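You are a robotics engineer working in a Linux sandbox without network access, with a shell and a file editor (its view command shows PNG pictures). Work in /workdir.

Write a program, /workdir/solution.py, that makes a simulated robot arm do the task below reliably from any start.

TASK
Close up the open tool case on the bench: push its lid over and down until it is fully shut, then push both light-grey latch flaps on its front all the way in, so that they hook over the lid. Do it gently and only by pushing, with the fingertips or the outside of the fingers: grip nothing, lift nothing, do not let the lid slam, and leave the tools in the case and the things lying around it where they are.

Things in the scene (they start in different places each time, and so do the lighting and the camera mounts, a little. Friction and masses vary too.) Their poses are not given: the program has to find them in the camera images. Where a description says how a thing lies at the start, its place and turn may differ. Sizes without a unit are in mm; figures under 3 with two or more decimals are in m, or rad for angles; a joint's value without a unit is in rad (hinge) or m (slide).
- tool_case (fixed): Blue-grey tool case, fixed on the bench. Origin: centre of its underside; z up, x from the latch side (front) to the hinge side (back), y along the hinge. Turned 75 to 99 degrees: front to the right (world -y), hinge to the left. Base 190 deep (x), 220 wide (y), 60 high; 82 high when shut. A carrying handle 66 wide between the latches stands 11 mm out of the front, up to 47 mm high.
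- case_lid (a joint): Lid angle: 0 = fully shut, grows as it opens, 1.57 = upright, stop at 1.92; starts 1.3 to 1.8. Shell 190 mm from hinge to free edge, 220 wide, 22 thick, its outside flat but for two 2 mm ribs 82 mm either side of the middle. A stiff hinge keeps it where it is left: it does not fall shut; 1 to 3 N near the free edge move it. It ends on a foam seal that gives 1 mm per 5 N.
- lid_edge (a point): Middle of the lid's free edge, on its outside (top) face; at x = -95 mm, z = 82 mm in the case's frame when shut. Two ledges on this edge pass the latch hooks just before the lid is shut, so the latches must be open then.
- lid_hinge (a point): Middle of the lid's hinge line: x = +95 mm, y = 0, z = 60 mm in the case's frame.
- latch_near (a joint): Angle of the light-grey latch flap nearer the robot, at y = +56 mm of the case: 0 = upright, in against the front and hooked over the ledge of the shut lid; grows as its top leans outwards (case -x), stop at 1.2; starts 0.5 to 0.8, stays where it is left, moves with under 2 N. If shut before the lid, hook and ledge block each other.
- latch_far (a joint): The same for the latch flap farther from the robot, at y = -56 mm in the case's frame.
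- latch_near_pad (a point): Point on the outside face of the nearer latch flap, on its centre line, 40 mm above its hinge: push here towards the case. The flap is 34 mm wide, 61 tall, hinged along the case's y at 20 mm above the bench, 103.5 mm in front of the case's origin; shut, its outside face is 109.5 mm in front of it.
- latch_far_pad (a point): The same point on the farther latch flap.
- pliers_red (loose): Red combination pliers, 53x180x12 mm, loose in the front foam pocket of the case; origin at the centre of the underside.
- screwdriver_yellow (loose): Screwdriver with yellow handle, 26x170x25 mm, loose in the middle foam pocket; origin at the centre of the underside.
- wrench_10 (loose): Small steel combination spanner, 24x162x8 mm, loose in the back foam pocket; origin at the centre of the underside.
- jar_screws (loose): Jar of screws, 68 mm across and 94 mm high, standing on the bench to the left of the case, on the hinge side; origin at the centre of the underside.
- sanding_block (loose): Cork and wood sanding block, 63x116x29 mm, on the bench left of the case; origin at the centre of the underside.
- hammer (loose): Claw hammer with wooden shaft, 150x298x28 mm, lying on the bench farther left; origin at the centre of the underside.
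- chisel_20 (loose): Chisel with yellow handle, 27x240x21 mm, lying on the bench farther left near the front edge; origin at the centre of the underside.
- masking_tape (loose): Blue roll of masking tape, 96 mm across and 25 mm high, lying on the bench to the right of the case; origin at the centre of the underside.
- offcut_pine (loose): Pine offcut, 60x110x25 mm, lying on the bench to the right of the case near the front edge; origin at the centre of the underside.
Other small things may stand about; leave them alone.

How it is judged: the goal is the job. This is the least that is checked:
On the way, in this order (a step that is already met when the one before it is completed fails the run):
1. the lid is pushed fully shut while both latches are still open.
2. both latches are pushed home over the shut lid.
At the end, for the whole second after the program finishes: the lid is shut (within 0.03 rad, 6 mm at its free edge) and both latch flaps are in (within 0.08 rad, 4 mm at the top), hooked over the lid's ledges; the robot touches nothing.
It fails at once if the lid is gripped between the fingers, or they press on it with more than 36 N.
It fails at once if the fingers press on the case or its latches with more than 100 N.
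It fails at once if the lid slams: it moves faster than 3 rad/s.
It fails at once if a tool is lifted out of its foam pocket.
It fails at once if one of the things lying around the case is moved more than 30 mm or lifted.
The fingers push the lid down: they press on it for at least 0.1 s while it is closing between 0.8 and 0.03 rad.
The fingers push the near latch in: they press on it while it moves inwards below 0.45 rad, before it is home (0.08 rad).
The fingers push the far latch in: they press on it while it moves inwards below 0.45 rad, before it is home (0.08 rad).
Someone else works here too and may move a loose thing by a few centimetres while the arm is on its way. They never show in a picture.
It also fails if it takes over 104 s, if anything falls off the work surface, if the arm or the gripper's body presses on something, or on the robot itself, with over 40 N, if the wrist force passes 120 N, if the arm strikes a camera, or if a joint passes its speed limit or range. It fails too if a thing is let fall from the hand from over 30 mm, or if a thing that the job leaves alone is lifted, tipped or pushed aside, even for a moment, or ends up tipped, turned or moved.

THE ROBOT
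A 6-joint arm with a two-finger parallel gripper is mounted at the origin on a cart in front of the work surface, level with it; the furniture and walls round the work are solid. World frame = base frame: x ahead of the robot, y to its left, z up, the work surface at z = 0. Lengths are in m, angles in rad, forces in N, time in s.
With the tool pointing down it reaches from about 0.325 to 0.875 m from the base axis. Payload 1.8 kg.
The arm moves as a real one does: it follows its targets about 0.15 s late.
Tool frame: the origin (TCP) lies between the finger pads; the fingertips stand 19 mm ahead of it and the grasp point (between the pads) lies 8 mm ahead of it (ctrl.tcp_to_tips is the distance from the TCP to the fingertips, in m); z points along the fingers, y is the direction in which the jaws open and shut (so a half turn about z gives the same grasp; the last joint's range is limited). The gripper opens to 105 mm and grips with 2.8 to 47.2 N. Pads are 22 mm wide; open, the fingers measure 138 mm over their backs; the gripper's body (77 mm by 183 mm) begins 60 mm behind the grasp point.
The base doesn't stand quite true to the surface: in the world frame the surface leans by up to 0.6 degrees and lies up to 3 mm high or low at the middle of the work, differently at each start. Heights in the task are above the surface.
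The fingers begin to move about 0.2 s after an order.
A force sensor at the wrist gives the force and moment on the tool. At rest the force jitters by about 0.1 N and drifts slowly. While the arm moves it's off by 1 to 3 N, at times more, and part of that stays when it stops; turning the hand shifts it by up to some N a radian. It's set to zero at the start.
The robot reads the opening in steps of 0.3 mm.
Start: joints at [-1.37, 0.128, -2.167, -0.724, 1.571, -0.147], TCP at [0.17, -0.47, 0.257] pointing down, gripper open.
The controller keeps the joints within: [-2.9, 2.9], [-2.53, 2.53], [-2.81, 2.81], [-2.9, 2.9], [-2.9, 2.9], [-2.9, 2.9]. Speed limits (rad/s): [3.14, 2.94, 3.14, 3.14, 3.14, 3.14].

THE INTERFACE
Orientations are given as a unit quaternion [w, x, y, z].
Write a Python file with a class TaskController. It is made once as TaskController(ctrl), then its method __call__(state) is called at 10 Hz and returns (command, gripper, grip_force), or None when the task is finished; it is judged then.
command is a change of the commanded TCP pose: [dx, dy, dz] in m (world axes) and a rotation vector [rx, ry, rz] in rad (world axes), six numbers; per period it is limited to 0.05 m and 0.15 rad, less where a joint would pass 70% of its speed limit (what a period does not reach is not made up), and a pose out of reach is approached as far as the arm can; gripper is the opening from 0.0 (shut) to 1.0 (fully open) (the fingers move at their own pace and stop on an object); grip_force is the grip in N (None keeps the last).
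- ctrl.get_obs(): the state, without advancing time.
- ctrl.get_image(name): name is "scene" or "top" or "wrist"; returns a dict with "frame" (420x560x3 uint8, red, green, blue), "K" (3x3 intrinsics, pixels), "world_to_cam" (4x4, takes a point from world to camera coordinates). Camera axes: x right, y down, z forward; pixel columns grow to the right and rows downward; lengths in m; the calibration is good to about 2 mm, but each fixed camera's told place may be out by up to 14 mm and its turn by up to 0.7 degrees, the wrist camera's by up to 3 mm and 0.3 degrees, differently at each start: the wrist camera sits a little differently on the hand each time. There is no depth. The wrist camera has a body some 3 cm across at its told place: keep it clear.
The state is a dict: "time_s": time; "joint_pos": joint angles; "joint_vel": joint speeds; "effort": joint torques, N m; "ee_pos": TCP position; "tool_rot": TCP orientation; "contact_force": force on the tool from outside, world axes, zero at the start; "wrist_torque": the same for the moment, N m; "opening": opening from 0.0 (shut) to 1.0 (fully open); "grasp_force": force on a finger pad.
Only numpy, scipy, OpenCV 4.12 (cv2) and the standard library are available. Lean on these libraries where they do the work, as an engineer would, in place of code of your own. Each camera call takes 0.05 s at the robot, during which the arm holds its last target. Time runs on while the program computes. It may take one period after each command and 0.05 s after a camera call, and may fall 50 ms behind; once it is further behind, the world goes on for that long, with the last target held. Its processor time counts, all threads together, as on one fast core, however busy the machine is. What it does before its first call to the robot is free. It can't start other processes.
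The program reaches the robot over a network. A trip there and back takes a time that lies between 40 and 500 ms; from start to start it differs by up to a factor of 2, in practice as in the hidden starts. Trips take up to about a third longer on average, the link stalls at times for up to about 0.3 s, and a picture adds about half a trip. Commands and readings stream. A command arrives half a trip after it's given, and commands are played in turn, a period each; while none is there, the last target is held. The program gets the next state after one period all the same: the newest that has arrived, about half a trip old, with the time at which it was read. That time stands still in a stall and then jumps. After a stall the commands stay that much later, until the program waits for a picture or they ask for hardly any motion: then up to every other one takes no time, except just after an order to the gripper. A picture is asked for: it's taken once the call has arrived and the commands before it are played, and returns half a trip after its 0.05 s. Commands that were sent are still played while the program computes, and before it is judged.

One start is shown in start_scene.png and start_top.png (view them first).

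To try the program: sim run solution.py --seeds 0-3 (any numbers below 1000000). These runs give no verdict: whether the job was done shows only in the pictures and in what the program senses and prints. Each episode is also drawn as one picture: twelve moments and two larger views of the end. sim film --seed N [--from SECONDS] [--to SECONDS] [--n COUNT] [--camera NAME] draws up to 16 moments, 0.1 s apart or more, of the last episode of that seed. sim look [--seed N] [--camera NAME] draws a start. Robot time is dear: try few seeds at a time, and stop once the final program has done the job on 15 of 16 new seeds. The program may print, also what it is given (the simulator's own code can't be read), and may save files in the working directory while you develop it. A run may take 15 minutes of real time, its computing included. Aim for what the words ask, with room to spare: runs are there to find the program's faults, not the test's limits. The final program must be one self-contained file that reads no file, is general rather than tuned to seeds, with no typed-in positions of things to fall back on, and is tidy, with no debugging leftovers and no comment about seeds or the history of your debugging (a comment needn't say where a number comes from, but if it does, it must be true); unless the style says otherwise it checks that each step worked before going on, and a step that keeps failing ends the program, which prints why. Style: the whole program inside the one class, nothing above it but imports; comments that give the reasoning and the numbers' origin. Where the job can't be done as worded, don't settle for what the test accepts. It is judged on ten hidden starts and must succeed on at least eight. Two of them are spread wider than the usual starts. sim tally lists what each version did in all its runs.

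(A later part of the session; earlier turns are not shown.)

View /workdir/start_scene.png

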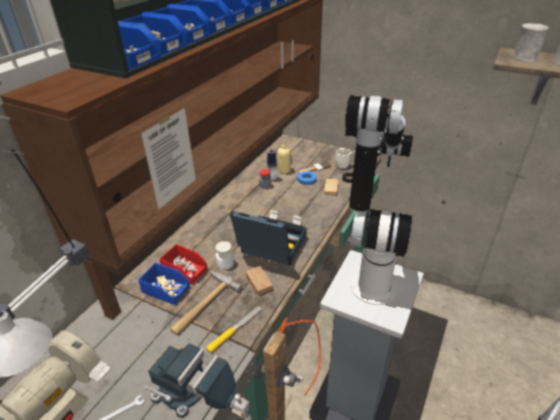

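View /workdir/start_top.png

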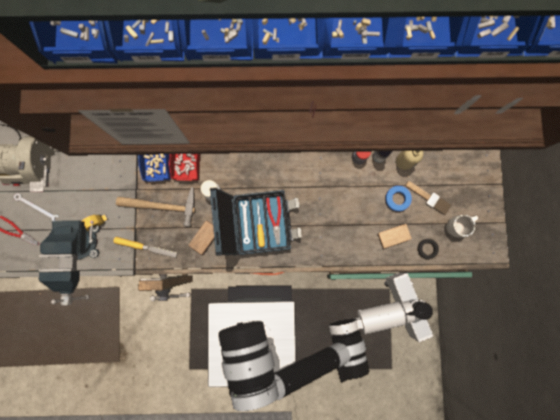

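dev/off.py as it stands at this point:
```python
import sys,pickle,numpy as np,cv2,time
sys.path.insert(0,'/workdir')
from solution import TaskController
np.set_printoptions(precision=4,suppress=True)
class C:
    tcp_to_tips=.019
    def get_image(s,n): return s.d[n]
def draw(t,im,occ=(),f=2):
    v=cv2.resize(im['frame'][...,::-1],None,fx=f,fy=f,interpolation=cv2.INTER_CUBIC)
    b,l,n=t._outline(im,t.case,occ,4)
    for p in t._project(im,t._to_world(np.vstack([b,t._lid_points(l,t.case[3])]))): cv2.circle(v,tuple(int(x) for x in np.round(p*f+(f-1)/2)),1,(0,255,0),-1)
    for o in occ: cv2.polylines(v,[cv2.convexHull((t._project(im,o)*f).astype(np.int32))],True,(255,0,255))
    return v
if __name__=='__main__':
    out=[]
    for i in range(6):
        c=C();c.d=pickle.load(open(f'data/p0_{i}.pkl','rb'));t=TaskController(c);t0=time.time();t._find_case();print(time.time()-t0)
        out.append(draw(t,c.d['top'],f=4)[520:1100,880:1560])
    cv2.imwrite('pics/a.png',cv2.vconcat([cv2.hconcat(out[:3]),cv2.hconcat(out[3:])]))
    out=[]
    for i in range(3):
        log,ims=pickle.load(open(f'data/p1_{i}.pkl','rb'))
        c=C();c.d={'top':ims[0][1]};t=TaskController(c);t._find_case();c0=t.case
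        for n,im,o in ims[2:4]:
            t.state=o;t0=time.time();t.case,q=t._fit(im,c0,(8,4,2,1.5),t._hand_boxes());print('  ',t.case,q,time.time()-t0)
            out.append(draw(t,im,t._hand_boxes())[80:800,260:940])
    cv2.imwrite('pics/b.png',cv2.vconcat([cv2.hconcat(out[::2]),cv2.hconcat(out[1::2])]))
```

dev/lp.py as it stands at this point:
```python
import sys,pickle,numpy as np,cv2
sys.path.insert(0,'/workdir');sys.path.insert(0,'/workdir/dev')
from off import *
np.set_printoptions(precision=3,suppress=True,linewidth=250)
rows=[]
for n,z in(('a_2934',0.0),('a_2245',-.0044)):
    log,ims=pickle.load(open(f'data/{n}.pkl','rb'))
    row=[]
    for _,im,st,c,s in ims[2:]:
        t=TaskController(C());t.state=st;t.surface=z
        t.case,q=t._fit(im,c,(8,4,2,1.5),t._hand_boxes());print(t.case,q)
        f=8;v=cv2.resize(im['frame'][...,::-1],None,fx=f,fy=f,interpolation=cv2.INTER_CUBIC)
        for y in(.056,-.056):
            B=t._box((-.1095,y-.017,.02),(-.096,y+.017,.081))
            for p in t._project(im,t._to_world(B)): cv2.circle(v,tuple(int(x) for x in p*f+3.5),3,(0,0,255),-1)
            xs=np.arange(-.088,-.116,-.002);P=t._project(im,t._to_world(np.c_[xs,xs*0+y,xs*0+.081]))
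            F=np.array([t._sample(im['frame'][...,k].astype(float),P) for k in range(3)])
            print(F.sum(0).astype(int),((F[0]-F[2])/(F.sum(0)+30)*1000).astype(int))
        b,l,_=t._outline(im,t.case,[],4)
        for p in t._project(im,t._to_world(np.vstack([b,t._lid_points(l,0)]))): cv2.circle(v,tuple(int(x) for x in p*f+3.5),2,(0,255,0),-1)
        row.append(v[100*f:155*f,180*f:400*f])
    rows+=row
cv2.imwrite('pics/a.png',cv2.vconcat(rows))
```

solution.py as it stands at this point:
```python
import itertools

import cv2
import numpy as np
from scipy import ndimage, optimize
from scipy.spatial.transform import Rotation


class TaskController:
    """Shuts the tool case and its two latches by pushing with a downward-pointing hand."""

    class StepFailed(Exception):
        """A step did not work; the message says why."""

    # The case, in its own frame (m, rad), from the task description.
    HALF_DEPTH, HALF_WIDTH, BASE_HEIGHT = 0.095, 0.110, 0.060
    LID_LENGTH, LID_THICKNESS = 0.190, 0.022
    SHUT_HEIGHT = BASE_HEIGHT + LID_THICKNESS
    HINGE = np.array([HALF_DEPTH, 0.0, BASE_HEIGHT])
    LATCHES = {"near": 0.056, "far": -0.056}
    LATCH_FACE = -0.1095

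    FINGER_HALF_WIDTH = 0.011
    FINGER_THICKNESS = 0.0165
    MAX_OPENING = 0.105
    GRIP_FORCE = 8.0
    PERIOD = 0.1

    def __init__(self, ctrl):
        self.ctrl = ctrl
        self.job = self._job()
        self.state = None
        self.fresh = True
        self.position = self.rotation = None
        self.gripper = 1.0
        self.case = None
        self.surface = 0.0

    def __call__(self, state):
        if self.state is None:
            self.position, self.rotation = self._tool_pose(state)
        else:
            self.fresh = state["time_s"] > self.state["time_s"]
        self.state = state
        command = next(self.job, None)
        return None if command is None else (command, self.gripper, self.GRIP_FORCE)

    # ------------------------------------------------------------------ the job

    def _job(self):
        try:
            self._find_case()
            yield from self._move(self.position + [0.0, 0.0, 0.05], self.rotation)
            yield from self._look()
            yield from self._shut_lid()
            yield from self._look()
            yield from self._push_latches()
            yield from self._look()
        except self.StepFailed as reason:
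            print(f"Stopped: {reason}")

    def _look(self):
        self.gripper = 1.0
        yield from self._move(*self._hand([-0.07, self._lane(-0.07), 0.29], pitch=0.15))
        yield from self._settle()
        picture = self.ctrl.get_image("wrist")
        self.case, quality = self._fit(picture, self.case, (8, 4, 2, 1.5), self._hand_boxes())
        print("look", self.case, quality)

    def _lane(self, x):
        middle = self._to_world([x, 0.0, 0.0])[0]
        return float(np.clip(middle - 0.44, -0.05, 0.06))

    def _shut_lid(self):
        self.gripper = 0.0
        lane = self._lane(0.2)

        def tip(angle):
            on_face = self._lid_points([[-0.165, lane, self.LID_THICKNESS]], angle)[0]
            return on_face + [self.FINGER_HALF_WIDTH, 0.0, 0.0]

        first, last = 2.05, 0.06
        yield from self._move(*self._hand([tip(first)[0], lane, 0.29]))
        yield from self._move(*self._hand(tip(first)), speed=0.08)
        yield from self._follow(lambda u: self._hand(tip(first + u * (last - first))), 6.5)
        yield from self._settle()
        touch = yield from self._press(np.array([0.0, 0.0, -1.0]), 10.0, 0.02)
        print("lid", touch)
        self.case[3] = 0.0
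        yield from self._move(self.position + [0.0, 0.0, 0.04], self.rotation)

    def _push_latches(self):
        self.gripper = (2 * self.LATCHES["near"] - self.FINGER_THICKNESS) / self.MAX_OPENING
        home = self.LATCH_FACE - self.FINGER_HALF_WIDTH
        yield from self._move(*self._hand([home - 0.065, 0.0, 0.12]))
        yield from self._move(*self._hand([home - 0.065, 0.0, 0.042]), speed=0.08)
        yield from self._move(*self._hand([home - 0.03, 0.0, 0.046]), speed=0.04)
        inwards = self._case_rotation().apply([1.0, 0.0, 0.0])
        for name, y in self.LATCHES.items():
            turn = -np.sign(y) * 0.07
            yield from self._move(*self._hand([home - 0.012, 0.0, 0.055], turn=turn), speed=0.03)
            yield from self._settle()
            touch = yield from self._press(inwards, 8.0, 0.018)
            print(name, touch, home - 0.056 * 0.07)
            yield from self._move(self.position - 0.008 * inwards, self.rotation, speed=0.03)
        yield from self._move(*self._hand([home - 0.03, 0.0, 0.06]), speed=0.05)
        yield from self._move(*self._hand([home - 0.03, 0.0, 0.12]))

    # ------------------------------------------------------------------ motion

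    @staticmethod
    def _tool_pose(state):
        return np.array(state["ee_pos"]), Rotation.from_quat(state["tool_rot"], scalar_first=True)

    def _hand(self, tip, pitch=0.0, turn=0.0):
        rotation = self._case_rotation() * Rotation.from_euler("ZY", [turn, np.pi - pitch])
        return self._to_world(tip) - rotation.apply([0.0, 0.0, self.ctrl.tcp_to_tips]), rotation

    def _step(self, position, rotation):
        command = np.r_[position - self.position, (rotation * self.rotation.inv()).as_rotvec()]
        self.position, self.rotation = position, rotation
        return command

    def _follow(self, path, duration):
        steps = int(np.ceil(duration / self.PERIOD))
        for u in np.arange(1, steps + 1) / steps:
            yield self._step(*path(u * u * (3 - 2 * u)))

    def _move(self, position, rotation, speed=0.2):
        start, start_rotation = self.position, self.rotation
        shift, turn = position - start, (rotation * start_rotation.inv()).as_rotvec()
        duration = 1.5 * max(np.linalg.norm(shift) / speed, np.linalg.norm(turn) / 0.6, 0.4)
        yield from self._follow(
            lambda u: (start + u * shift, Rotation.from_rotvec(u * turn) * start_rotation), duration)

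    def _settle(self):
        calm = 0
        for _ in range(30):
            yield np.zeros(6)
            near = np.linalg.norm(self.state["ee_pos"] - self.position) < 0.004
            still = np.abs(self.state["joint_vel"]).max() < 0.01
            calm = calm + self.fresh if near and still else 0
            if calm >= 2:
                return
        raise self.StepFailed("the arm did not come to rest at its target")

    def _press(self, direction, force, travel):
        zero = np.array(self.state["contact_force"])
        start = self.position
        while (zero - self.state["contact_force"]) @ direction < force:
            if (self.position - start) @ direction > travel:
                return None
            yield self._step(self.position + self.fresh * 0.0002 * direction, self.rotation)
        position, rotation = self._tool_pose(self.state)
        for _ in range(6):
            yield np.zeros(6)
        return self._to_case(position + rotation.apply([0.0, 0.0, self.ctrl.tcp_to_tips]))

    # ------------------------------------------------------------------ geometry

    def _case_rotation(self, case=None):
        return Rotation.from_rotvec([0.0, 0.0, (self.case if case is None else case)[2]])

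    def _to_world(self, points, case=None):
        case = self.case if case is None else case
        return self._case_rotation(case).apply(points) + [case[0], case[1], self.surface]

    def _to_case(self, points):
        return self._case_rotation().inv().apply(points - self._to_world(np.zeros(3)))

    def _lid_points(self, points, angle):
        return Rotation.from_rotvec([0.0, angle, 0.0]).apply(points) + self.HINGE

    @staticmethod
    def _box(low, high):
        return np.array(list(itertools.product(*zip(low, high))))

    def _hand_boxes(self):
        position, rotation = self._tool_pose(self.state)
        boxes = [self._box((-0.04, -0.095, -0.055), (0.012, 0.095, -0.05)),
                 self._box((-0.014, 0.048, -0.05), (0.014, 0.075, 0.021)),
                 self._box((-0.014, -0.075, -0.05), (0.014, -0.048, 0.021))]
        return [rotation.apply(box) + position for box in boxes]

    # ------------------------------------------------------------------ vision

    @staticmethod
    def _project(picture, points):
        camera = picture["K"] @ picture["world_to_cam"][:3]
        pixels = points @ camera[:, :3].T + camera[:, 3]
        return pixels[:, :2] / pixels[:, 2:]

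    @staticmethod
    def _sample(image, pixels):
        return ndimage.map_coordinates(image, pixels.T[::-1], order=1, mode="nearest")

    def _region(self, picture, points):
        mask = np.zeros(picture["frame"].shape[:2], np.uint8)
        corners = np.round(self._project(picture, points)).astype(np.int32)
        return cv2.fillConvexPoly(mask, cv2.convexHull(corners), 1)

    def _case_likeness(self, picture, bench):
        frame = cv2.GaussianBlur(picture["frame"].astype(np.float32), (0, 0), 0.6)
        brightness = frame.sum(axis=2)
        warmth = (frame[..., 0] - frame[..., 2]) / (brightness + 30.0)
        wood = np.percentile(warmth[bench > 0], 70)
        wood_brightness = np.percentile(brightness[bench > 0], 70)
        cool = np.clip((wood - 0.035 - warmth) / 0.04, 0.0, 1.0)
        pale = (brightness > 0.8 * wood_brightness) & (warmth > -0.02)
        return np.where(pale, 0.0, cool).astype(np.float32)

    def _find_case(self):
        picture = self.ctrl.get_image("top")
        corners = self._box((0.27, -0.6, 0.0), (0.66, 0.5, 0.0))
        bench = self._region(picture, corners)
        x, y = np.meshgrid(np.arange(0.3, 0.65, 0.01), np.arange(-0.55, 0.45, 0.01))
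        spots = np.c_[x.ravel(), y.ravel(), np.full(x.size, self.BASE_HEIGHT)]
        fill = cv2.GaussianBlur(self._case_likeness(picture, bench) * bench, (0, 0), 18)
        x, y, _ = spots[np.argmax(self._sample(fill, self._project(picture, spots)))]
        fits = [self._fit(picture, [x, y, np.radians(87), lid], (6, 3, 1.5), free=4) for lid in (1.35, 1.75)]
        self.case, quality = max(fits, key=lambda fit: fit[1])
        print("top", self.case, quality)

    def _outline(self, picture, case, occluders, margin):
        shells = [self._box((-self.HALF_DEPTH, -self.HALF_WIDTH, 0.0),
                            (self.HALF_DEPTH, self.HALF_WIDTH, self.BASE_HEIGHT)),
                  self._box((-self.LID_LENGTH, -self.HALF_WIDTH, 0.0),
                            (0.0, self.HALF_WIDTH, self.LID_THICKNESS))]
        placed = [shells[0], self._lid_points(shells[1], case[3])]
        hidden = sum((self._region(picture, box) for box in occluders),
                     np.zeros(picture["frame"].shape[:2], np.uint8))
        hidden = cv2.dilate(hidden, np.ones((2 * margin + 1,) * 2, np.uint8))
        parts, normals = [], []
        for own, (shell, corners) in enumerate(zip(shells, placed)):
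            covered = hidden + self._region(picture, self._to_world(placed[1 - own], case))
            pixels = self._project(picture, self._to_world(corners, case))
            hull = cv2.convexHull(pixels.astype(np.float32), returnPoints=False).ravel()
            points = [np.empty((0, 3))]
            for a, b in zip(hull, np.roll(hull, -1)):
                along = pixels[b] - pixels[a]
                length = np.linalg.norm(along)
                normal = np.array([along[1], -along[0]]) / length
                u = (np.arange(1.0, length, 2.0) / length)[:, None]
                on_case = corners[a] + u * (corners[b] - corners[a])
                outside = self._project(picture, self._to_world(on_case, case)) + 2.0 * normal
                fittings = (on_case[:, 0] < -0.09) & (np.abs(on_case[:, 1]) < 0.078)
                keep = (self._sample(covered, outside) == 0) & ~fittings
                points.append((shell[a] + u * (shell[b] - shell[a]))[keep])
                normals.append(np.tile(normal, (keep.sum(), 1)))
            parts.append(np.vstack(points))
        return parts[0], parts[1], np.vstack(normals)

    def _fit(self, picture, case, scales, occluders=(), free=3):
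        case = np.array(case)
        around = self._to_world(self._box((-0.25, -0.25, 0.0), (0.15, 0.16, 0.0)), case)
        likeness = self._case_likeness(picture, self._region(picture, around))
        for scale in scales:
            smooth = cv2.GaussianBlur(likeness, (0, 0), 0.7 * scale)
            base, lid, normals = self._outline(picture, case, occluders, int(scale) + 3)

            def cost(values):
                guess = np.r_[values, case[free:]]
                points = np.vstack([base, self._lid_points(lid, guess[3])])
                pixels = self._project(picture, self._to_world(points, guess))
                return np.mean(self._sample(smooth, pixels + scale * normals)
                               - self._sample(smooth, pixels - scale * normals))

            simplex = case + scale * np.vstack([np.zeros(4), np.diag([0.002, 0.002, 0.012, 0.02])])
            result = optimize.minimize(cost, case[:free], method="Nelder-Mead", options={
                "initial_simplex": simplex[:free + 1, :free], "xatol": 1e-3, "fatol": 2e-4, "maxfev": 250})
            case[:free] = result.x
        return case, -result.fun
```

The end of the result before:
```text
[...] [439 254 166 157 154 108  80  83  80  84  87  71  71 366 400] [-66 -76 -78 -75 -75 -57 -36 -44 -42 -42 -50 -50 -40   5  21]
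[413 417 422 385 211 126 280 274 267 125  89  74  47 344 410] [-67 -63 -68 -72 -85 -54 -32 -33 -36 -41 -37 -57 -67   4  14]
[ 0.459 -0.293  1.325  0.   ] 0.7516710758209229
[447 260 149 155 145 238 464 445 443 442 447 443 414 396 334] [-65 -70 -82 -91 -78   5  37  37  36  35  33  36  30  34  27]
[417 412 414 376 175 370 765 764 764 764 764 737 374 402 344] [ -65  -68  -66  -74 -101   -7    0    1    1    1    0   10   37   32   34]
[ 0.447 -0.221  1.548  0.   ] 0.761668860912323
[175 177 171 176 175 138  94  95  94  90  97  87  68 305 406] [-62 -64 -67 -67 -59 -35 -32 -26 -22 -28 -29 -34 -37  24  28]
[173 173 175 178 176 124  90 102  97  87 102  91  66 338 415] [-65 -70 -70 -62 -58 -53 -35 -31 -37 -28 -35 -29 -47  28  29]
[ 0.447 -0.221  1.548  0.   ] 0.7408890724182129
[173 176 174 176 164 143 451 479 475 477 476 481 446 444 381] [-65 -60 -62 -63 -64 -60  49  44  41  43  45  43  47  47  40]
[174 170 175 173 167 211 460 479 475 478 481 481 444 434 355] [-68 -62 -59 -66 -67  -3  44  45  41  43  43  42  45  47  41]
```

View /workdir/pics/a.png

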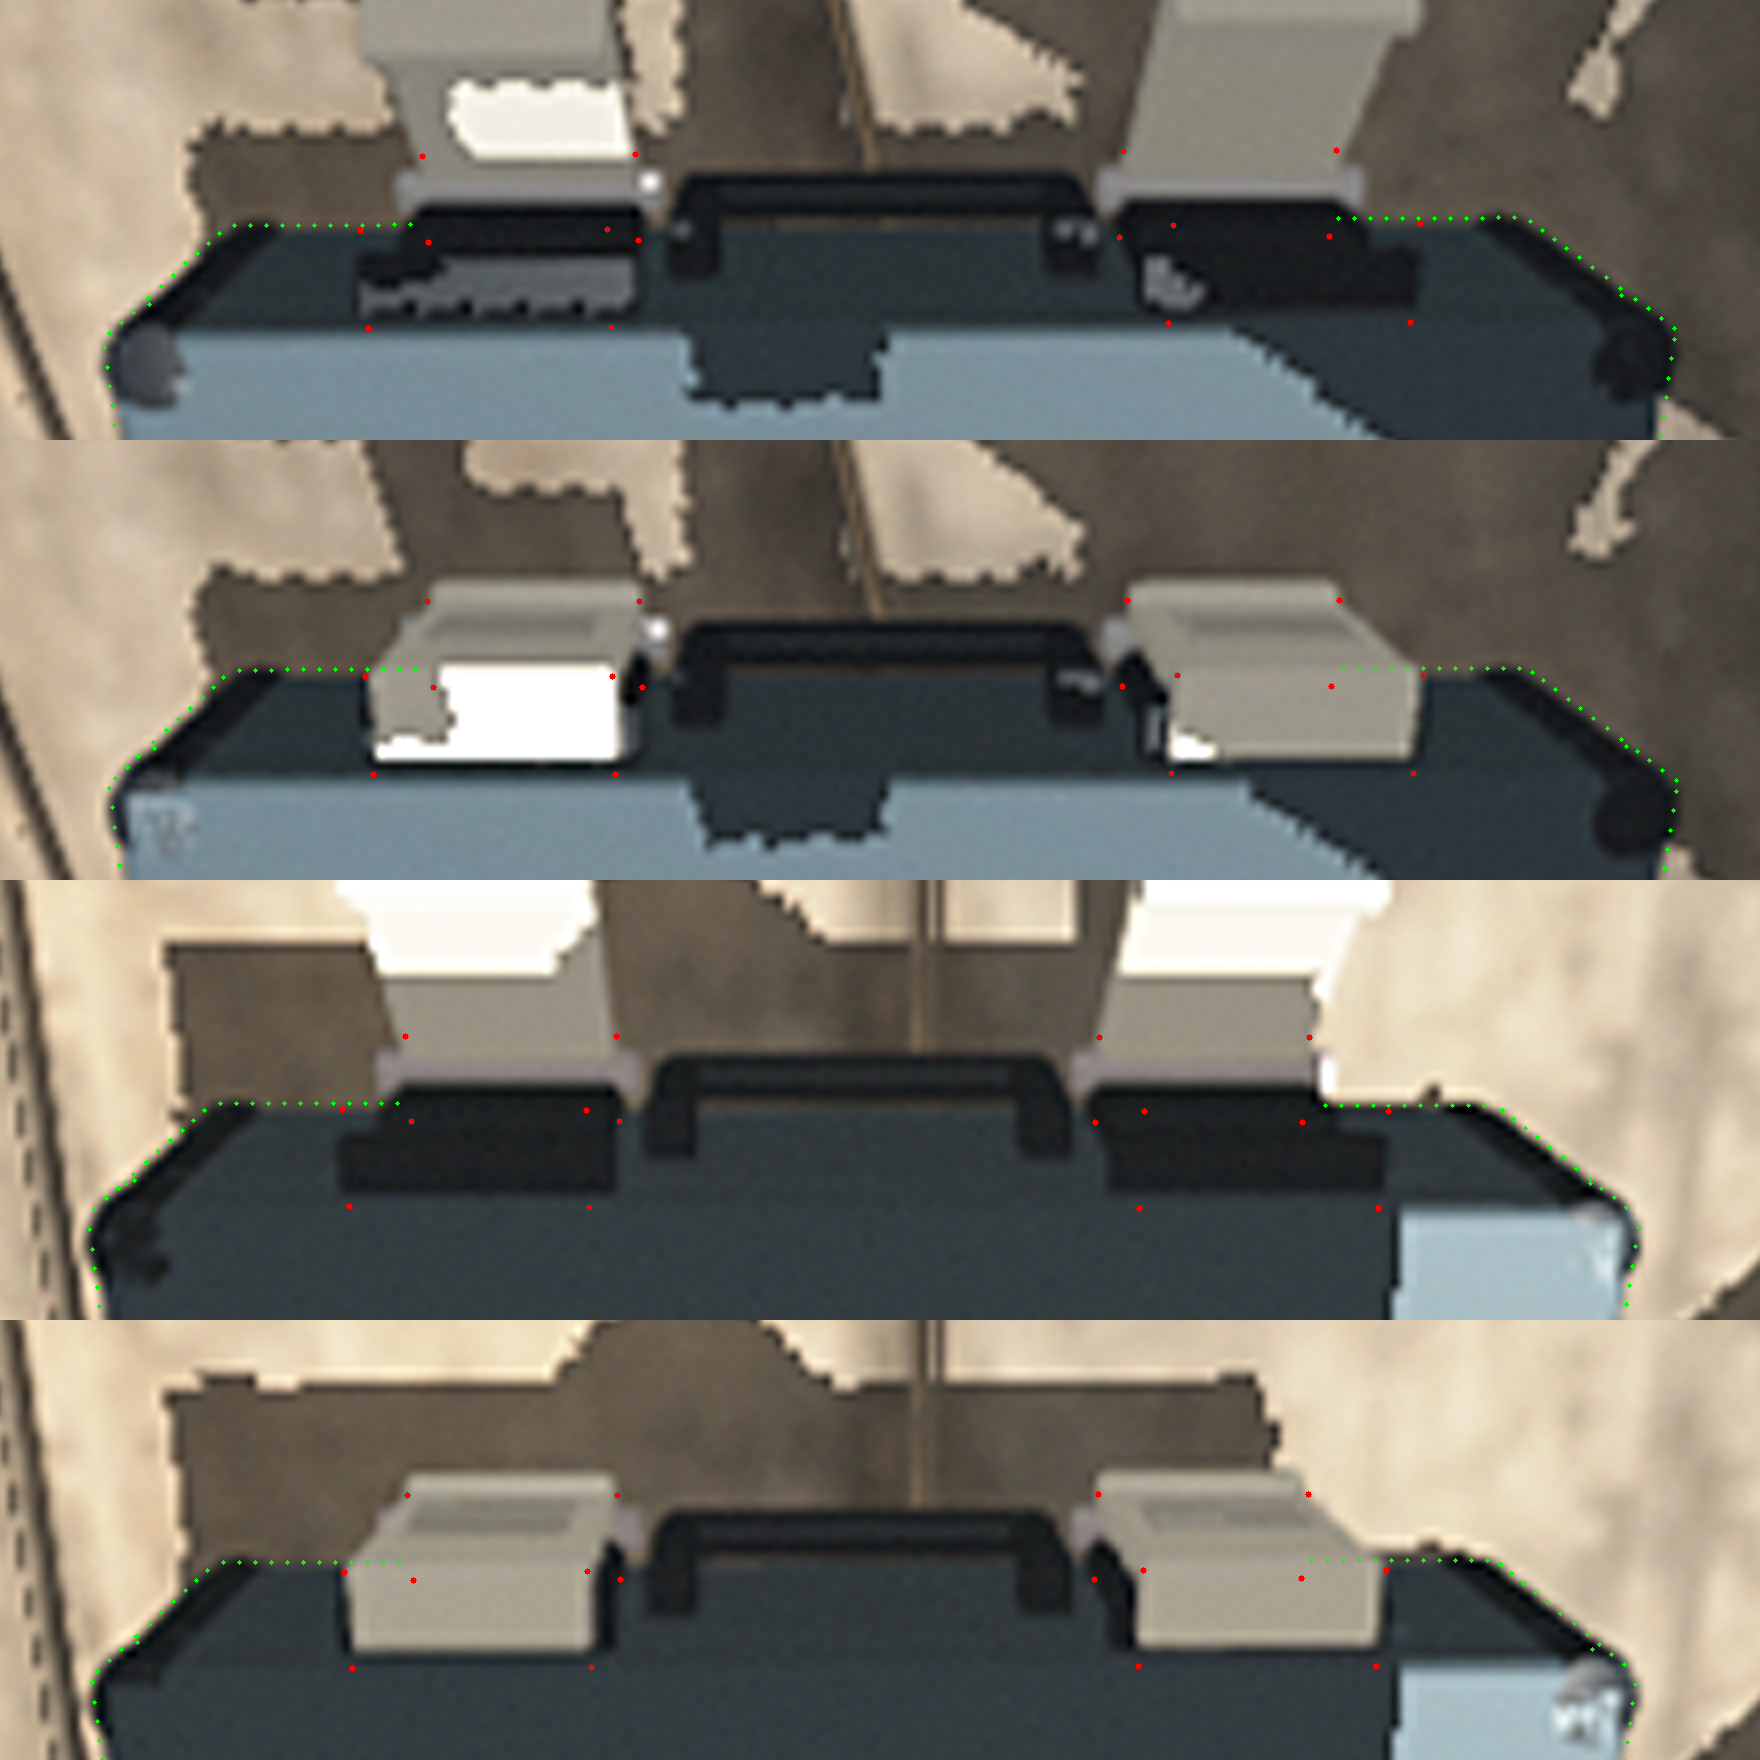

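```bash
cd /workdir; cat > solution.py <<'E'
import itertools

import cv2
import numpy as np
from scipy import ndimage, optimize
from scipy.spatial.transform import Rotation


class TaskController:
    """Shuts the tool case and its two latches, by pushing only.

    1. Fit the outline of the case in the top picture, then again in a wrist picture.
    2. Sweep a fingertip along the arc of the lid and press the lid onto its seal.
    3. Push both flaps in with the sides of the open fingers and press each one home.
    Steps 2 and 3 end on a measured force and are then checked in a new wrist picture.

    The steps are generators that yield one command per period. Units are m, rad, N and s.
    Points are in the frame of the case unless they are called world points.
    """

    class StepFailed(Exception):
        """A step did not work; the message says why."""

    # Sizes of the case, from the task description.
    HALF_DEPTH, HALF_WIDTH, BASE_HEIGHT = 0.095, 0.110, 0.060
    LID_LENGTH, LID_THICKNESS = 0.190, 0.022
    SHUT_HEIGHT = BASE_HEIGHT + LID_THICKNESS
    LID_HINGE = np.array([HALF_DEPTH, 0.0, BASE_HEIGHT])
    LATCH_HINGE = np.array([-0.1035, 0.0, 0.020])
    LATCH_SIDE = 0.056
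    LATCHES = {"near": LATCH_SIDE, "far": -LATCH_SIDE}
    # Top outer edge of a flap, from its hinge. The face is 109.5 - 103.5 mm out; the wrist
    # pictures show about 4 of the flap's 61 mm below the hinge.
    FLAP_TOP = np.array([-0.006, 0.0, 0.057])

    # Sizes of the hand, from the robot's description.
    MAX_OPENING = 0.105
    FINGER_HALF_WIDTH = 0.011
    FINGER_THICKNESS = (0.138 - MAX_OPENING) / 2

    PERIOD = 0.1
    ATTEMPTS = 2          # a third round of pushing would not fit into the 104 s
    GRIP_FORCE = 8.0      # nothing is gripped: this only keeps the fingers in place
    TRAVEL_HEIGHT = 0.29  # fingertips 40 mm above an upright lid
    # Lid and flaps move with at most 3 N and the sensor errs by about 3 N, so 8 N is a stop.
    STOP_FORCE = 8.0
    BUMP_FORCE = 20.0     # more than this on the way means something is in the way
    # In contact the force grows by about 6 N per commanded mm (measured). With the slowest
    # link some 1.2 s of commands are under way, so 2 mm/s overshoots by at most about 15 N,
    # well short of the 36 N that the lid may take.
    PRESS_SPEED = 0.002
    MIN_CONTRAST = 0.35   # true outlines score 0.5 to 0.8, an empty bench about 0

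    def __init__(self, ctrl):
        self.ctrl = ctrl
        self.job = self._job()
        self.state = None
        self.fresh = True                     # False while the link stalls
        self.position = self.rotation = None  # commanded TCP pose, in the world
        self.move_start = None                # pose at which the latest move began
        self.gripper = 1.0
        self.case = None                      # world x, world y, turn, lid angle
        self.surface = 0.0                    # world height of the bench under the case

    def __call__(self, state):
        if self.state is None:
            self.position, self.rotation = self.move_start = self._tool_pose(state)
        else:
            self.fresh = state["time_s"] > self.state["time_s"]
        self.state = state
        command = next(self.job, None)
        return None if command is None else (command, self.gripper, self.GRIP_FORCE)

    # ---------------------------------------------------------------- the job

    def _job(self):
        steps = (("Finding the case", self._locate, self._locate),
                 ("Shutting the lid", self._shut_lid, self._shut_lid),
                 ("Closing the latches", self._close_latches, self._reseat_and_latch))
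        for name, first_try, retry in steps:
            for attempt in range(self.ATTEMPTS):
                try:
                    yield from (retry if attempt else first_try)()
                    break
                except self.StepFailed as reason:
                    print(f"{name} failed: {reason}.")
                    yield from self._withdraw()
            else:
                print(f"Giving up after {self.ATTEMPTS} attempts; the case is not closed up.")
                return
        print("The lid is shut and both latches are in.")

    def _locate(self):
        """The top camera can be 3 cm out, so it only tells the wrist camera where to look."""
        self._find_from_top()
        yield from self._look()

    def _shut_lid(self):
        """Come down behind the lid, push it over along its arc and press it shut."""
        self.gripper = 0.0
        # The sweep starts behind the lid's stop (1.92 rad), so it suits any lid angle. It ends
        # 10 mm above the shut lid, as the bench may lie some 5 mm higher than is known so far.
        first, last = 2.1, 0.07
        yield from self._rise_and_cross(*self._lid_pose(first))
        yield from self._move(*self._lid_pose(first), speed=0.08)
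        # At most 0.44 rad/s, far below the 3 rad/s of a slam.
        yield from self._follow(lambda u: self._lid_pose(first + u * (last - first)), 7.0)
        yield from self._press_lid()
        yield from self._look()

    def _lid_pose(self, angle):
        """Pose in which the front of the fingertips touches the lid at this angle."""
        # Push 25 mm from the free edge: good leverage, with room for the error of the fit.
        tip = self._on_lid([-0.165, self._lane(0.2), self.LID_THICKNESS], angle)
        tip[0] += self.FINGER_HALF_WIDTH
        if angle > np.pi / 2:
            tip[2] = max(tip[2], 0.212)  # keeps the gripper's body above the lid's edge
        # A slight turn and lean let one finger do all the pushing, so that the lid is never in
        # contact with both. The lean is towards the robot, away from the shelf.
        return self._hand_pose(tip, turn=0.1, lean=0.1)

    def _press_lid(self):
        """Press the lid onto its seal and check that it stopped at the height of the shut case."""
        tip = yield from self._press(np.array([0.0, 0.0, -1.0]), travel=0.025)
        excess = tip[2] - self.SHUT_HEIGHT
        # The bench is within 3 mm and 0.6 degrees of its nominal place: some 6 mm in all.
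        if abs(excess) > 0.008:
            raise self.StepFailed(f"the lid stopped {1000 * excess:+.0f} mm from its shut height")
        self.surface += excess
        self.case[3] = 0.0
        yield from self._move(self.position + [0.0, 0.0, 0.03], self.rotation, guarded=False)

    def _close_latches(self):
        """Push both flaps in at once, one with each finger, then press each of them home.

        With the fingers as far apart as the latches, the hand stays in front of the middle of
        the case and its wide body keeps clear of the cans at the back of the bench.
        """
        self.gripper = (2 * self.LATCH_SIDE - self.FINGER_THICKNESS) / self.MAX_OPENING
        first, last = 0.9, 0.3
        # 20 mm further out than a flap at 0.9 rad is beyond a flap at its stop.
        outside = self._flap_tip(first) - [0.02, 0.0, 0.0]
        yield from self._move(*self._hand_pose([outside[0], 0.0, 0.12]))
        yield from self._move(*self._hand_pose(outside), speed=0.08)
        yield from self._move(*self._hand_pose(self._flap_tip(first)), speed=0.04)
        yield from self._follow(
            lambda u: self._hand_pose(self._flap_tip(first + u * (last - first))), 2.5)

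        # Turning the hand puts one finger 8 mm ahead of the other, so that each flap meets its
        # own stop whatever the small error in the turn of the case.
        turn = 0.07
        home = (self.LATCH_HINGE[0] + self.FLAP_TOP[0] - self.FINGER_HALF_WIDTH
                - turn * self.LATCH_SIDE)
        height = self._flap_tip(last)[2]
        inwards = self._case_rotation(self.case).apply([1.0, 0.0, 0.0])
        for name, side in self.LATCHES.items():
            ready = self._hand_pose([home - 0.008, 0.0, height], turn=np.sign(side) * turn)
            yield from self._move(*ready, speed=0.03)
            tip = yield from self._press(inwards, travel=0.02)
            # The wrist camera places the case to about 5 mm; the picture below is the fine check.
            if abs(tip[0] - home) > 0.007:
                raise self.StepFailed(
                    f"the {name} latch stopped {1000 * (home - tip[0]):+.0f} mm from home")
            yield from self._move(*ready, speed=0.03, guarded=False)
        yield from self._move(*self._hand_pose([home - 0.025, 0.0, height]), speed=0.05)
        yield from self._move(*self._hand_pose([home - 0.025, 0.0, 0.12]))

        picture = yield from self._look()
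        for name, side in self.LATCHES.items():
            # A hook that is home shows a gap of about 2.5 mm; 3 mm more is 0.05 rad.
            gap = self._hook_gap(picture, side)
            if gap > 0.0055:
                raise self.StepFailed(f"the {name} hook is {1000 * gap:.0f} mm from the lid")

    def _flap_tip(self, angle):
        """Fingertip position at which the side of a finger touches the top of a flap.

        A level push would let the flap's top slide up the finger, and that friction can jam a
        flap that leans out by 0.8 rad. So the fingers rise with the flap, and a little faster.
        At their lowest (35 mm) they still clear the 25 mm things that lie in front of the case.
        """
        top = self.LATCH_HINGE + Rotation.from_rotvec([0.0, -angle, 0.0]).apply(self.FLAP_TOP)
        overlap = np.interp(angle, [0.3, 0.9], [0.012, 0.016])
        return top - [self.FINGER_HALF_WIDTH, 0.0, overlap]

    def _reseat_and_latch(self):
        """A lid that stands proud blocks the hooks, so press it down again before a new try."""
        self.gripper = 0.0
        yield from self._rise_and_cross(*self._lid_pose(0.04))
        yield from self._move(*self._lid_pose(0.04))
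        yield from self._press_lid()
        yield from self._close_latches()

    def _look(self):
        """Take a wrist picture from above the front of the case and refit the case's pose."""
        self.gripper = 1.0
        # From here, pitched a little, the camera sees the whole base and the front of the hooks.
        tip = [-0.07, self._lane(-0.07), self.TRAVEL_HEIGHT]
        yield from self._move(*self._hand_pose(tip, pitch=0.15))
        yield from self._settle()
        picture = self.ctrl.get_image("wrist")
        case, contrast = self._fit(picture, self.case, (12, 6, 3, 1.5), self._hand_boxes())
        if contrast < self.MIN_CONTRAST:
            raise self.StepFailed("the wrist picture does not show the case as expected")
        self.case = case
        return picture

    def _lane(self, x):
        """Sideways place for the hand above this x of the case, inside the lid's ribs.

        A shelf overhangs the bench from world x = 0.64 (triangulated from the fixed cameras) and
        the arm cannot come nearer than 0.325, so the hand keeps as close to 0.44 as it can.
        """
        return float(np.clip(self._to_world([x, 0.0, 0.0], self.case)[0] - 0.44, -0.055, 0.055))

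    # ---------------------------------------------------------------- motion

    def _step(self, position, rotation):
        """The command that takes the commanded pose to this one."""
        command = np.r_[position - self.position, (rotation * self.rotation.inv()).as_rotvec()]
        self.position, self.rotation = position, rotation
        return command

    def _follow(self, path, duration, guarded=True):
        """Run along path(0..1), starting and ending smoothly (peak speed 1.5 times the mean)."""
        self.move_start = self.position, self.rotation
        steps = int(np.ceil(duration / self.PERIOD))
        for u in np.arange(1, steps + 1) / steps:
            force = np.linalg.norm(self.state["contact_force"])
            if guarded and force > self.BUMP_FORCE:
                raise self.StepFailed(f"the hand met {force:.0f} N on its way")
            yield self._step(*path(u * u * (3 - 2 * u)))

    def _move(self, position, rotation, speed=0.2, guarded=True):
        """Go straight to a world pose, at most at this speed and 0.6 rad/s."""
        start, start_rotation = self.position, self.rotation
        shift, turn = position - start, (rotation * start_rotation.inv()).as_rotvec()
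        duration = 1.5 * max(np.linalg.norm(shift) / speed, np.linalg.norm(turn) / 0.6, 0.4)
        yield from self._follow(
            lambda u: (start + u * shift, Rotation.from_rotvec(u * turn) * start_rotation),
            duration, guarded)
        if not guarded:
            # Unguarded moves back out of a contact, whose force is reported for a while longer.
            yield from self._rest()

    def _raised(self, position):
        """This world TCP position, moved to the travel height."""
        return np.r_[position[:2], self.surface + self.TRAVEL_HEIGHT + self.ctrl.tcp_to_tips]

    def _rise_and_cross(self, position, rotation):
        """Go to the point at travel height above a world pose."""
        yield from self._move(self._raised(self.position), self.rotation)
        yield from self._move(self._raised(position), rotation)

    def _withdraw(self):
        """After a failure, go back to where the latest move began and lift the hand clear."""
        if np.linalg.norm(self.state["contact_force"]) > self.STOP_FORCE:
            yield from self._move(*self.move_start, speed=0.1, guarded=False)
        yield from self._move(self._raised(self.position), self.rotation, guarded=False)

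    def _rest(self):
        """Wait up to 3 s for two readings of the arm at rest at its target; tell if they came."""
        calm = 0
        for _ in range(30):
            yield np.zeros(6)
            # The arm comes to rest within about 1.5 mm of its target.
            near = np.linalg.norm(self.state["ee_pos"] - self.position) < 0.004
            still = np.abs(self.state["joint_vel"]).max() < 0.01
            calm = calm + self.fresh if near and still else 0
            if calm >= 2:
                return True
        return False

    def _settle(self):
        if not (yield from self._rest()):
            raise self.StepFailed("the arm did not come to rest at its target")

    def _press(self, direction, travel):
        """Creep along a world direction up to a firm stop; return where the fingertips are."""
        yield from self._settle()
        self.move_start = self.position, self.rotation
        zero = np.array(self.state["contact_force"])
        while (zero - self.state["contact_force"]) @ direction < self.STOP_FORCE:
            if (self.position - self.move_start[0]) @ direction > travel:
                raise self.StepFailed("the fingers met no stop")
            advance = self.PRESS_SPEED * self.PERIOD if self.fresh else 0.0  # never creep blind
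            yield self._step(self.position + advance * direction, self.rotation)
        position, rotation = self._tool_pose(self.state)
        for _ in range(4):  # give the seal or the hook a moment to seat
            yield np.zeros(6)
        tip = position + rotation.apply([0.0, 0.0, self.ctrl.tcp_to_tips])
        return self._case_rotation(self.case).inv().apply(
            tip - self._to_world(np.zeros(3), self.case))

    # ---------------------------------------------------------------- geometry

    @staticmethod
    def _tool_pose(state):
        return np.array(state["ee_pos"]), Rotation.from_quat(state["tool_rot"], scalar_first=True)

    @staticmethod
    def _case_rotation(case):
        return Rotation.from_rotvec([0.0, 0.0, case[2]])

    @staticmethod
    def _box(low, high):
        return np.array(list(itertools.product(*zip(low, high))))

    def _to_world(self, points, case):
        return self._case_rotation(case).apply(points) + [case[0], case[1], self.surface]

    def _on_lid(self, points, angle):
        """Points given from the hinge of the shut lid, with the lid opened to this angle."""
        return Rotation.from_rotvec([0.0, angle, 0.0]).apply(points) + self.LID_HINGE

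    def _hand_pose(self, tip, turn=0.0, lean=0.0, pitch=0.0):
        """World TCP pose that puts the fingertips at this point, pointing down.

        The jaws open along the hinge and the camera is on the latch side, away from the lid.
        """
        rotation = self._case_rotation(self.case) * Rotation.from_euler(
            "ZXY", [turn, -lean, np.pi - pitch])
        to_tips = rotation.apply([0.0, 0.0, self.ctrl.tcp_to_tips])
        return self._to_world(tip, self.case) - to_tips, rotation

    def _hand_boxes(self):
        """World boxes that cover the body and the open fingers in a wrist picture."""
        position, rotation = self._tool_pose(self.state)
        boxes = (self._box((-0.04, -0.095, -0.055), (0.012, 0.095, -0.05)),
                 self._box((-0.014, 0.048, -0.05), (0.014, 0.075, 0.021)),
                 self._box((-0.014, -0.075, -0.05), (0.014, -0.048, 0.021)))
        return [rotation.apply(box) + position for box in boxes]

    # ---------------------------------------------------------------- vision

    @staticmethod
    def _project(picture, world_points):
        camera = picture["K"] @ picture["world_to_cam"][:3]
        pixels = world_points @ camera[:, :3].T + camera[:, 3]
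        return pixels[:, :2] / pixels[:, 2:]

    @staticmethod
    def _sample(image, pixels):
        return ndimage.map_coordinates(image, pixels.T[::-1], order=1, mode="nearest")

    @staticmethod
    def _colours(picture):
        """Brightness, and warmth: red less blue per brightness, which shadows hardly change."""
        frame = cv2.GaussianBlur(picture["frame"].astype(np.float32), (0, 0), 0.6)
        brightness = frame.sum(axis=2)
        return brightness, (frame[..., 0] - frame[..., 2]) / (brightness + 30.0)

    def _region(self, picture, world_points):
        """Mask of the pixels that the convex body with these corners covers."""
        mask = np.zeros(picture["frame"].shape[:2], np.uint8)
        corners = np.round(self._project(picture, world_points)).astype(np.int32)
        return cv2.fillConvexPoly(mask, cv2.convexHull(corners), 1)

    def _case_likeness(self, picture, bench):
        """1 where a pixel looks like the case and 0 where it looks like wood or a pale thing.

        Wood has a warmth of about 0.09, the black foam 0 and the shell -0.06. The limits follow
        the wood in the masked piece of bench, and so the colour of the light.
        """
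        brightness, warmth = self._colours(picture)
        wood_warmth = np.percentile(warmth[bench > 0], 70)
        wood_brightness = np.percentile(brightness[bench > 0], 70)
        cool = np.clip((wood_warmth - 0.035 - warmth) / 0.04, 0.0, 1.0)
        pale = (brightness > 0.8 * wood_brightness) & (warmth > -0.02)
        return np.where(pale, 0.0, cool).astype(np.float32)

    def _find_from_top(self):
        """Search the bench within reach for the largest case-coloured patch and fit the case."""
        picture = self.ctrl.get_image("top")
        # From the bench's front edge to the shelf, and as far to the sides as the arm works.
        (x0, y0), (x1, y1) = (0.27, -0.6), (0.66, 0.5)
        bench = self._region(picture, self._box((x0, y0, 0.0), (x1, y1, 0.0)))
        # The case is some 60 pixels across; this blur fades anything much smaller.
        patches = cv2.GaussianBlur(self._case_likeness(picture, bench) * bench, (0, 0), 18)
        spots = np.array(list(itertools.product(
            np.arange(x0, x1, 0.01), np.arange(y0, y1, 0.01), [self.BASE_HEIGHT])))
        x, y, _ = spots[np.argmax(self._sample(patches, self._project(picture, spots)))]
        # Start from both ends of the told ranges of the turn and of the lid angle.
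        fits = [self._fit(picture, [x, y, turn, lid], (6, 3, 1.5), free=4)
                for turn in np.radians([75, 99]) for lid in (1.3, 1.8)]
        case, contrast = max(fits, key=lambda fit: fit[1])
        if contrast < self.MIN_CONTRAST:
            raise self.StepFailed("the top picture shows nothing shaped like the case")
        self.case = case

    def _outline(self, picture, case, occluders, margin):
        """Visible outline: points on the base, points on the lid, outward normals in the picture."""
        shells = (self._box((-self.HALF_DEPTH, -self.HALF_WIDTH, 0.0),
                            (self.HALF_DEPTH, self.HALF_WIDTH, self.BASE_HEIGHT)),
                  self._box((-self.LID_LENGTH, -self.HALF_WIDTH, 0.0),
                            (0.0, self.HALF_WIDTH, self.LID_THICKNESS)))
        placed = (shells[0], self._on_lid(shells[1], case[3]))
        hidden = np.zeros(picture["frame"].shape[:2], np.uint8)
        for box in occluders:
            hidden |= self._region(picture, box)
        hidden = cv2.dilate(hidden, np.ones((2 * margin + 1, 2 * margin + 1), np.uint8))
        parts, normals = ([], []), []
        for part, shell, corners, other in zip(parts, shells, placed, placed[::-1]):
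            covered = hidden | self._region(picture, self._to_world(other, case))
            pixels = self._project(picture, self._to_world(corners, case))
            hull = cv2.convexHull(pixels.astype(np.float32), returnPoints=False).ravel()
            for a, b in zip(hull, np.roll(hull, -1)):
                along = pixels[b] - pixels[a]
                length = np.linalg.norm(along)
                normal = np.array([along[1], -along[0]]) / length
                u = (np.arange(1.0, length, 2.0) / length)[:, None]  # a point every 2 pixels
                points = corners[a] + u * (corners[b] - corners[a])
                beside = self._project(picture, self._to_world(points, case)) + 2.0 * normal
                # Handle and latches break up the middle of the front edge.
                fittings = (points[:, 0] < -0.09) & (np.abs(points[:, 1]) < 0.078)
                keep = (self._sample(covered, beside) == 0) & ~fittings
                part.append((shell[a] + u * (shell[b] - shell[a]))[keep])
                normals.append(np.tile(normal, (keep.sum(), 1)))
        return np.vstack(parts[0]), np.vstack(parts[1]), np.vstack(normals)

    def _fit(self, picture, case, scales, occluders=(), free=3):
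        """Adjust the first `free` values of `case` until its outline parts case from bench.

        Works from coarse to fine scales (in pixels). Returns the result and its contrast, the
        mean likeness just inside the outline less that just outside.
        """
        case = np.array(case)
        bench = self._to_world(self._box((-0.25, -0.25, 0.0), (0.15, 0.16, 0.0)), case)
        likeness = self._case_likeness(picture, self._region(picture, bench))
        for scale in scales:
            smooth = cv2.GaussianBlur(likeness, (0, 0), 0.7 * scale)
            base, lid, normals = self._outline(picture, case, occluders, int(scale) + 3)
            if len(normals) < 30:  # too little of the case is in view
                return case, 0.0

            def cost(values):
                guess = np.r_[values, case[free:]]
                points = np.vstack([base, self._on_lid(lid, guess[3])])
                pixels = self._project(picture, self._to_world(points, guess))
                return np.mean(self._sample(smooth, pixels + scale * normals)
                               - self._sample(smooth, pixels - scale * normals))

            # Each of these steps moves the outline by about a pixel.
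            steps = np.diag([0.002, 0.002, 0.012, 0.02][:free])
            simplex = case[:free] + scale * np.vstack([np.zeros(free), steps])
            result = optimize.minimize(cost, case[:free], method="Nelder-Mead", options={
                "initial_simplex": simplex, "xatol": 1e-3, "fatol": 2e-4, "maxfev": 250})
            case[:free] = result.x
        return case, -result.fun

    def _hook_gap(self, picture, side):
        """Distance from the front of the shut lid out to the pale hook of one latch."""
        gaps, across = np.meshgrid(np.arange(-0.015, 0.02, 0.0005), np.linspace(-0.01, 0.01, 9))
        height = self.LATCH_HINGE[2] + self.FLAP_TOP[2]
        points = np.c_[-self.HALF_DEPTH - gaps.ravel(), side + across.ravel(),
                       np.full(gaps.size, height)]
        pixels = self._project(picture, self._to_world(points, self.case))
        brightness, warmth = (self._sample(image, pixels).reshape(gaps.shape)
                              for image in self._colours(picture))
        # A flap is 0.1 warmer than the lid, and the dark ledge under it only 0.03. In direct
        # light the flap is burnt out to white and has no colour left.
        lid_warmth = np.median(warmth[gaps < -0.005])
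        flap = ((warmth > lid_warmth + 0.06) | (brightness > 720)) & (gaps > -0.003)
        found = flap.mean(axis=0) > 0.5
        return gaps[0, np.argmax(found)] if found.any() else gaps.max()
E
cat > dev/off.py <<'E'
import sys,pickle,numpy as np,cv2,time,glob
sys.path.insert(0,'/workdir')
from solution import TaskController
np.set_printoptions(precision=4,suppress=True,linewidth=200)
class C:
    tcp_to_tips=.019
    def get_image(s,n): return s.d[n]
def alter(im,g):
    return dict(im,frame=np.clip(im['frame']*np.array(g),0,255).astype(np.uint8))
G=[(1,1,1),(1.08,1,.88),(.92,1,1.08),(.55,.55,.55),(1.3,1.3,1.3)]
if __name__=='__main__':
    rng=np.random.default_rng(0)
    for i in range(6):
        d=pickle.load(open(f'data/p0_{i}.pkl','rb'));res=[]
        for g in G:
            c=C();c.d={'top':alter(d['top'],g)};t=TaskController(c);t0=time.time();t._find_from_top();res.append(t.case)
        print(res[0],np.abs(np.array(res)-res[0]).max(0),time.time()-t0)
    for n,z in(('a_2934',0.0),('a_2245',-.0044)):
        log,ims=pickle.load(open(f'data/{n}.pkl','rb'))
        for k,(_,im,st,c,s) in enumerate(ims[1:]):
            t=TaskController(C());t.state=st;t.surface=z*(k>0)
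            c0,q=t._fit(im,c,(12,6,3,1.5),t._hand_boxes());print(n,c0,q)
            for g in G:
                E=[];im2=alter(im,g)
                for j in range(6):
                    a=j*1.047+.3
                    t.case,q=t._fit(im2,c0+[.035*np.cos(a),.035*np.sin(a),rng.uniform(-.06,.06),0],(12,6,3,1.5),t._hand_boxes());E.append([*(t.case-c0)[:3],q])
                E=np.array(E);print('   ',g,np.abs(E[:,:3]).max(0),E[:,3].min().round(2),[round(t._hook_gap(im2,y)*1000,1) for y in(.056,-.056)] if k else '')
E
python3 dev/off.py
```

```text
[ 0.4424 -0.1396  1.3754  1.3144] [0.0001 0.0003 0.0014 0.0025] 0.8083376884460449
[ 0.4481 -0.2383  1.557   1.466 ] [0.0001 0.0001 0.0009 0.0104] 0.6789085865020752
[ 0.4706 -0.2752  1.3773  1.7298] [0.0001 0.0005 0.0127 0.0409] 0.5942225456237793
[ 0.4646 -0.293   1.3187  1.7023] [0.0001 0.0003 0.0029 0.0086] 0.5872359275817871
[ 0.43   -0.1403  1.4248  1.4823] [0.0005 0.0018 0.0035 0.0096] 0.4736819267272949
[ 0.4728 -0.1015  1.345   1.7475] [0.0003 0.0011 0.002  0.0094] 0.6090922355651855
a_2934 [ 0.4594 -0.2918  1.3191  1.7035] 0.7771183252334595
    (1, 1, 1) [0.0001 0.0001 0.0005] 0.78 
    (1.08, 1, 0.88) [0.0001 0.0002 0.0005] 0.76 
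    (0.92, 1, 1.08) [0.0001 0.0001 0.0006] 0.78 
    (0.55, 0.55, 0.55) [0.     0.0001 0.0005] 0.77 
    (1.3, 1.3, 1.3) [0.0001 0.0001 0.0014] 0.76 
a_2934 [ 0.459  -0.2931  1.3248  0.    ] 0.7598392963409424
    (1, 1, 1) [0.0001 0.0003 0.0007] 0.75 [np.float64(17.5), np.float64(17.5)]
    (1.08, 1, 0.88) [0.0001 0.0003 0.0024] 0.68 [np.float64(18.0), np.float64(17.5)]
    (0.92, 1, 1.08) [0.0001 0.0002 0.0003] 0.77 [np.float64(18.0), np.float64(17.5)]
    (0.55, 0.55, 0.55) [0.     0.0003 0.0005] 0.75 [np.float64(18.0), np.float64(17.5)]
    (1.3, 1.3, 1.3) [0.     0.0003 0.0008] 0.75 [np.float64(17.5), np.float64(17.5)]
a_2934 [ 0.4589 -0.2933  1.3256  0.    ] 0.7502845525741577
    (1, 1, 1) [0.     0.0001 0.0006] 0.74 [np.float64(2.5), np.float64(3.0)]
    (1.08, 1, 0.88) [0.0001 0.0002 0.003 ] 0.68 [np.float64(2.5), np.float64(4.0)]
    (0.92, 1, 1.08) [0.     0.0002 0.0012] 0.75 [np.float64(2.5), np.float64(2.0)]
    (0.55, 0.55, 0.55) [0.     0.0001 0.0004] 0.74 [np.float64(2.5), np.float64(3.0)]
    (1.3, 1.3, 1.3) [0.     0.     0.0009] 0.74 [np.float64(2.5), np.float64(3.0)]
a_2245 [ 0.4475 -0.2214  1.5501  1.4732] 0.6484601497650146
    (1, 1, 1) [0.0001 0.0001 0.0006] 0.65 
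    (1.08, 1, 0.88) [0.0001 0.0001 0.0011] 0.65 
    (0.92, 1, 1.08) [0.0001 0.0002 0.001 ] 0.65 
    (0.55, 0.55, 0.55) [0.0001 0.0001 0.0006] 0.64 
    (1.3, 1.3, 1.3) [0.0007 0.0008 0.0052] 0.58 
a_2245 [ 0.4474 -0.2215  1.5476  0.    ] 0.7618195414543152
    (1, 1, 1) [0.     0.0001 0.0008] 0.76 [np.float64(17.0), np.float64(17.0)]
    (1.08, 1, 0.88) [0.0002 0.0002 0.0041] 0.7 [np.float64(17.5), np.float64(17.0)]
    (0.92, 1, 1.08) [0.     0.0001 0.0009] 0.76 [np.float64(17.5), np.float64(17.0)]
    (0.55, 0.55, 0.55) [0.     0.     0.0004] 0.76 [np.float64(17.5), np.float64(17.5)]
    (1.3, 1.3, 1.3) [0.0001 0.0006 0.0007] 0.66 [np.float64(17.0), np.float64(16.5)]
a_2245 [ 0.4474 -0.2212  1.548   0.    ] 0.7408711910247803
    (1, 1, 1) [0.     0.     0.0007] 0.74 [np.float64(3.0), np.float64(2.5)]
    (1.08, 1, 0.88) [0.0002 0.0001 0.0023] 0.68 [np.float64(3.0), np.float64(2.5)]
    (0.92, 1, 1.08) [0.     0.0001 0.0005] 0.74 [np.float64(3.0), np.float64(2.5)]
    (0.55, 0.55, 0.55) [0.0001 0.     0.0008] 0.74 [np.float64(3.0), np.float64(2.5)]
    (1.3, 1.3, 1.3) [0.0001 0.0004 0.0018] 0.65 [np.float64(2.5), np.float64(2.0)]
```

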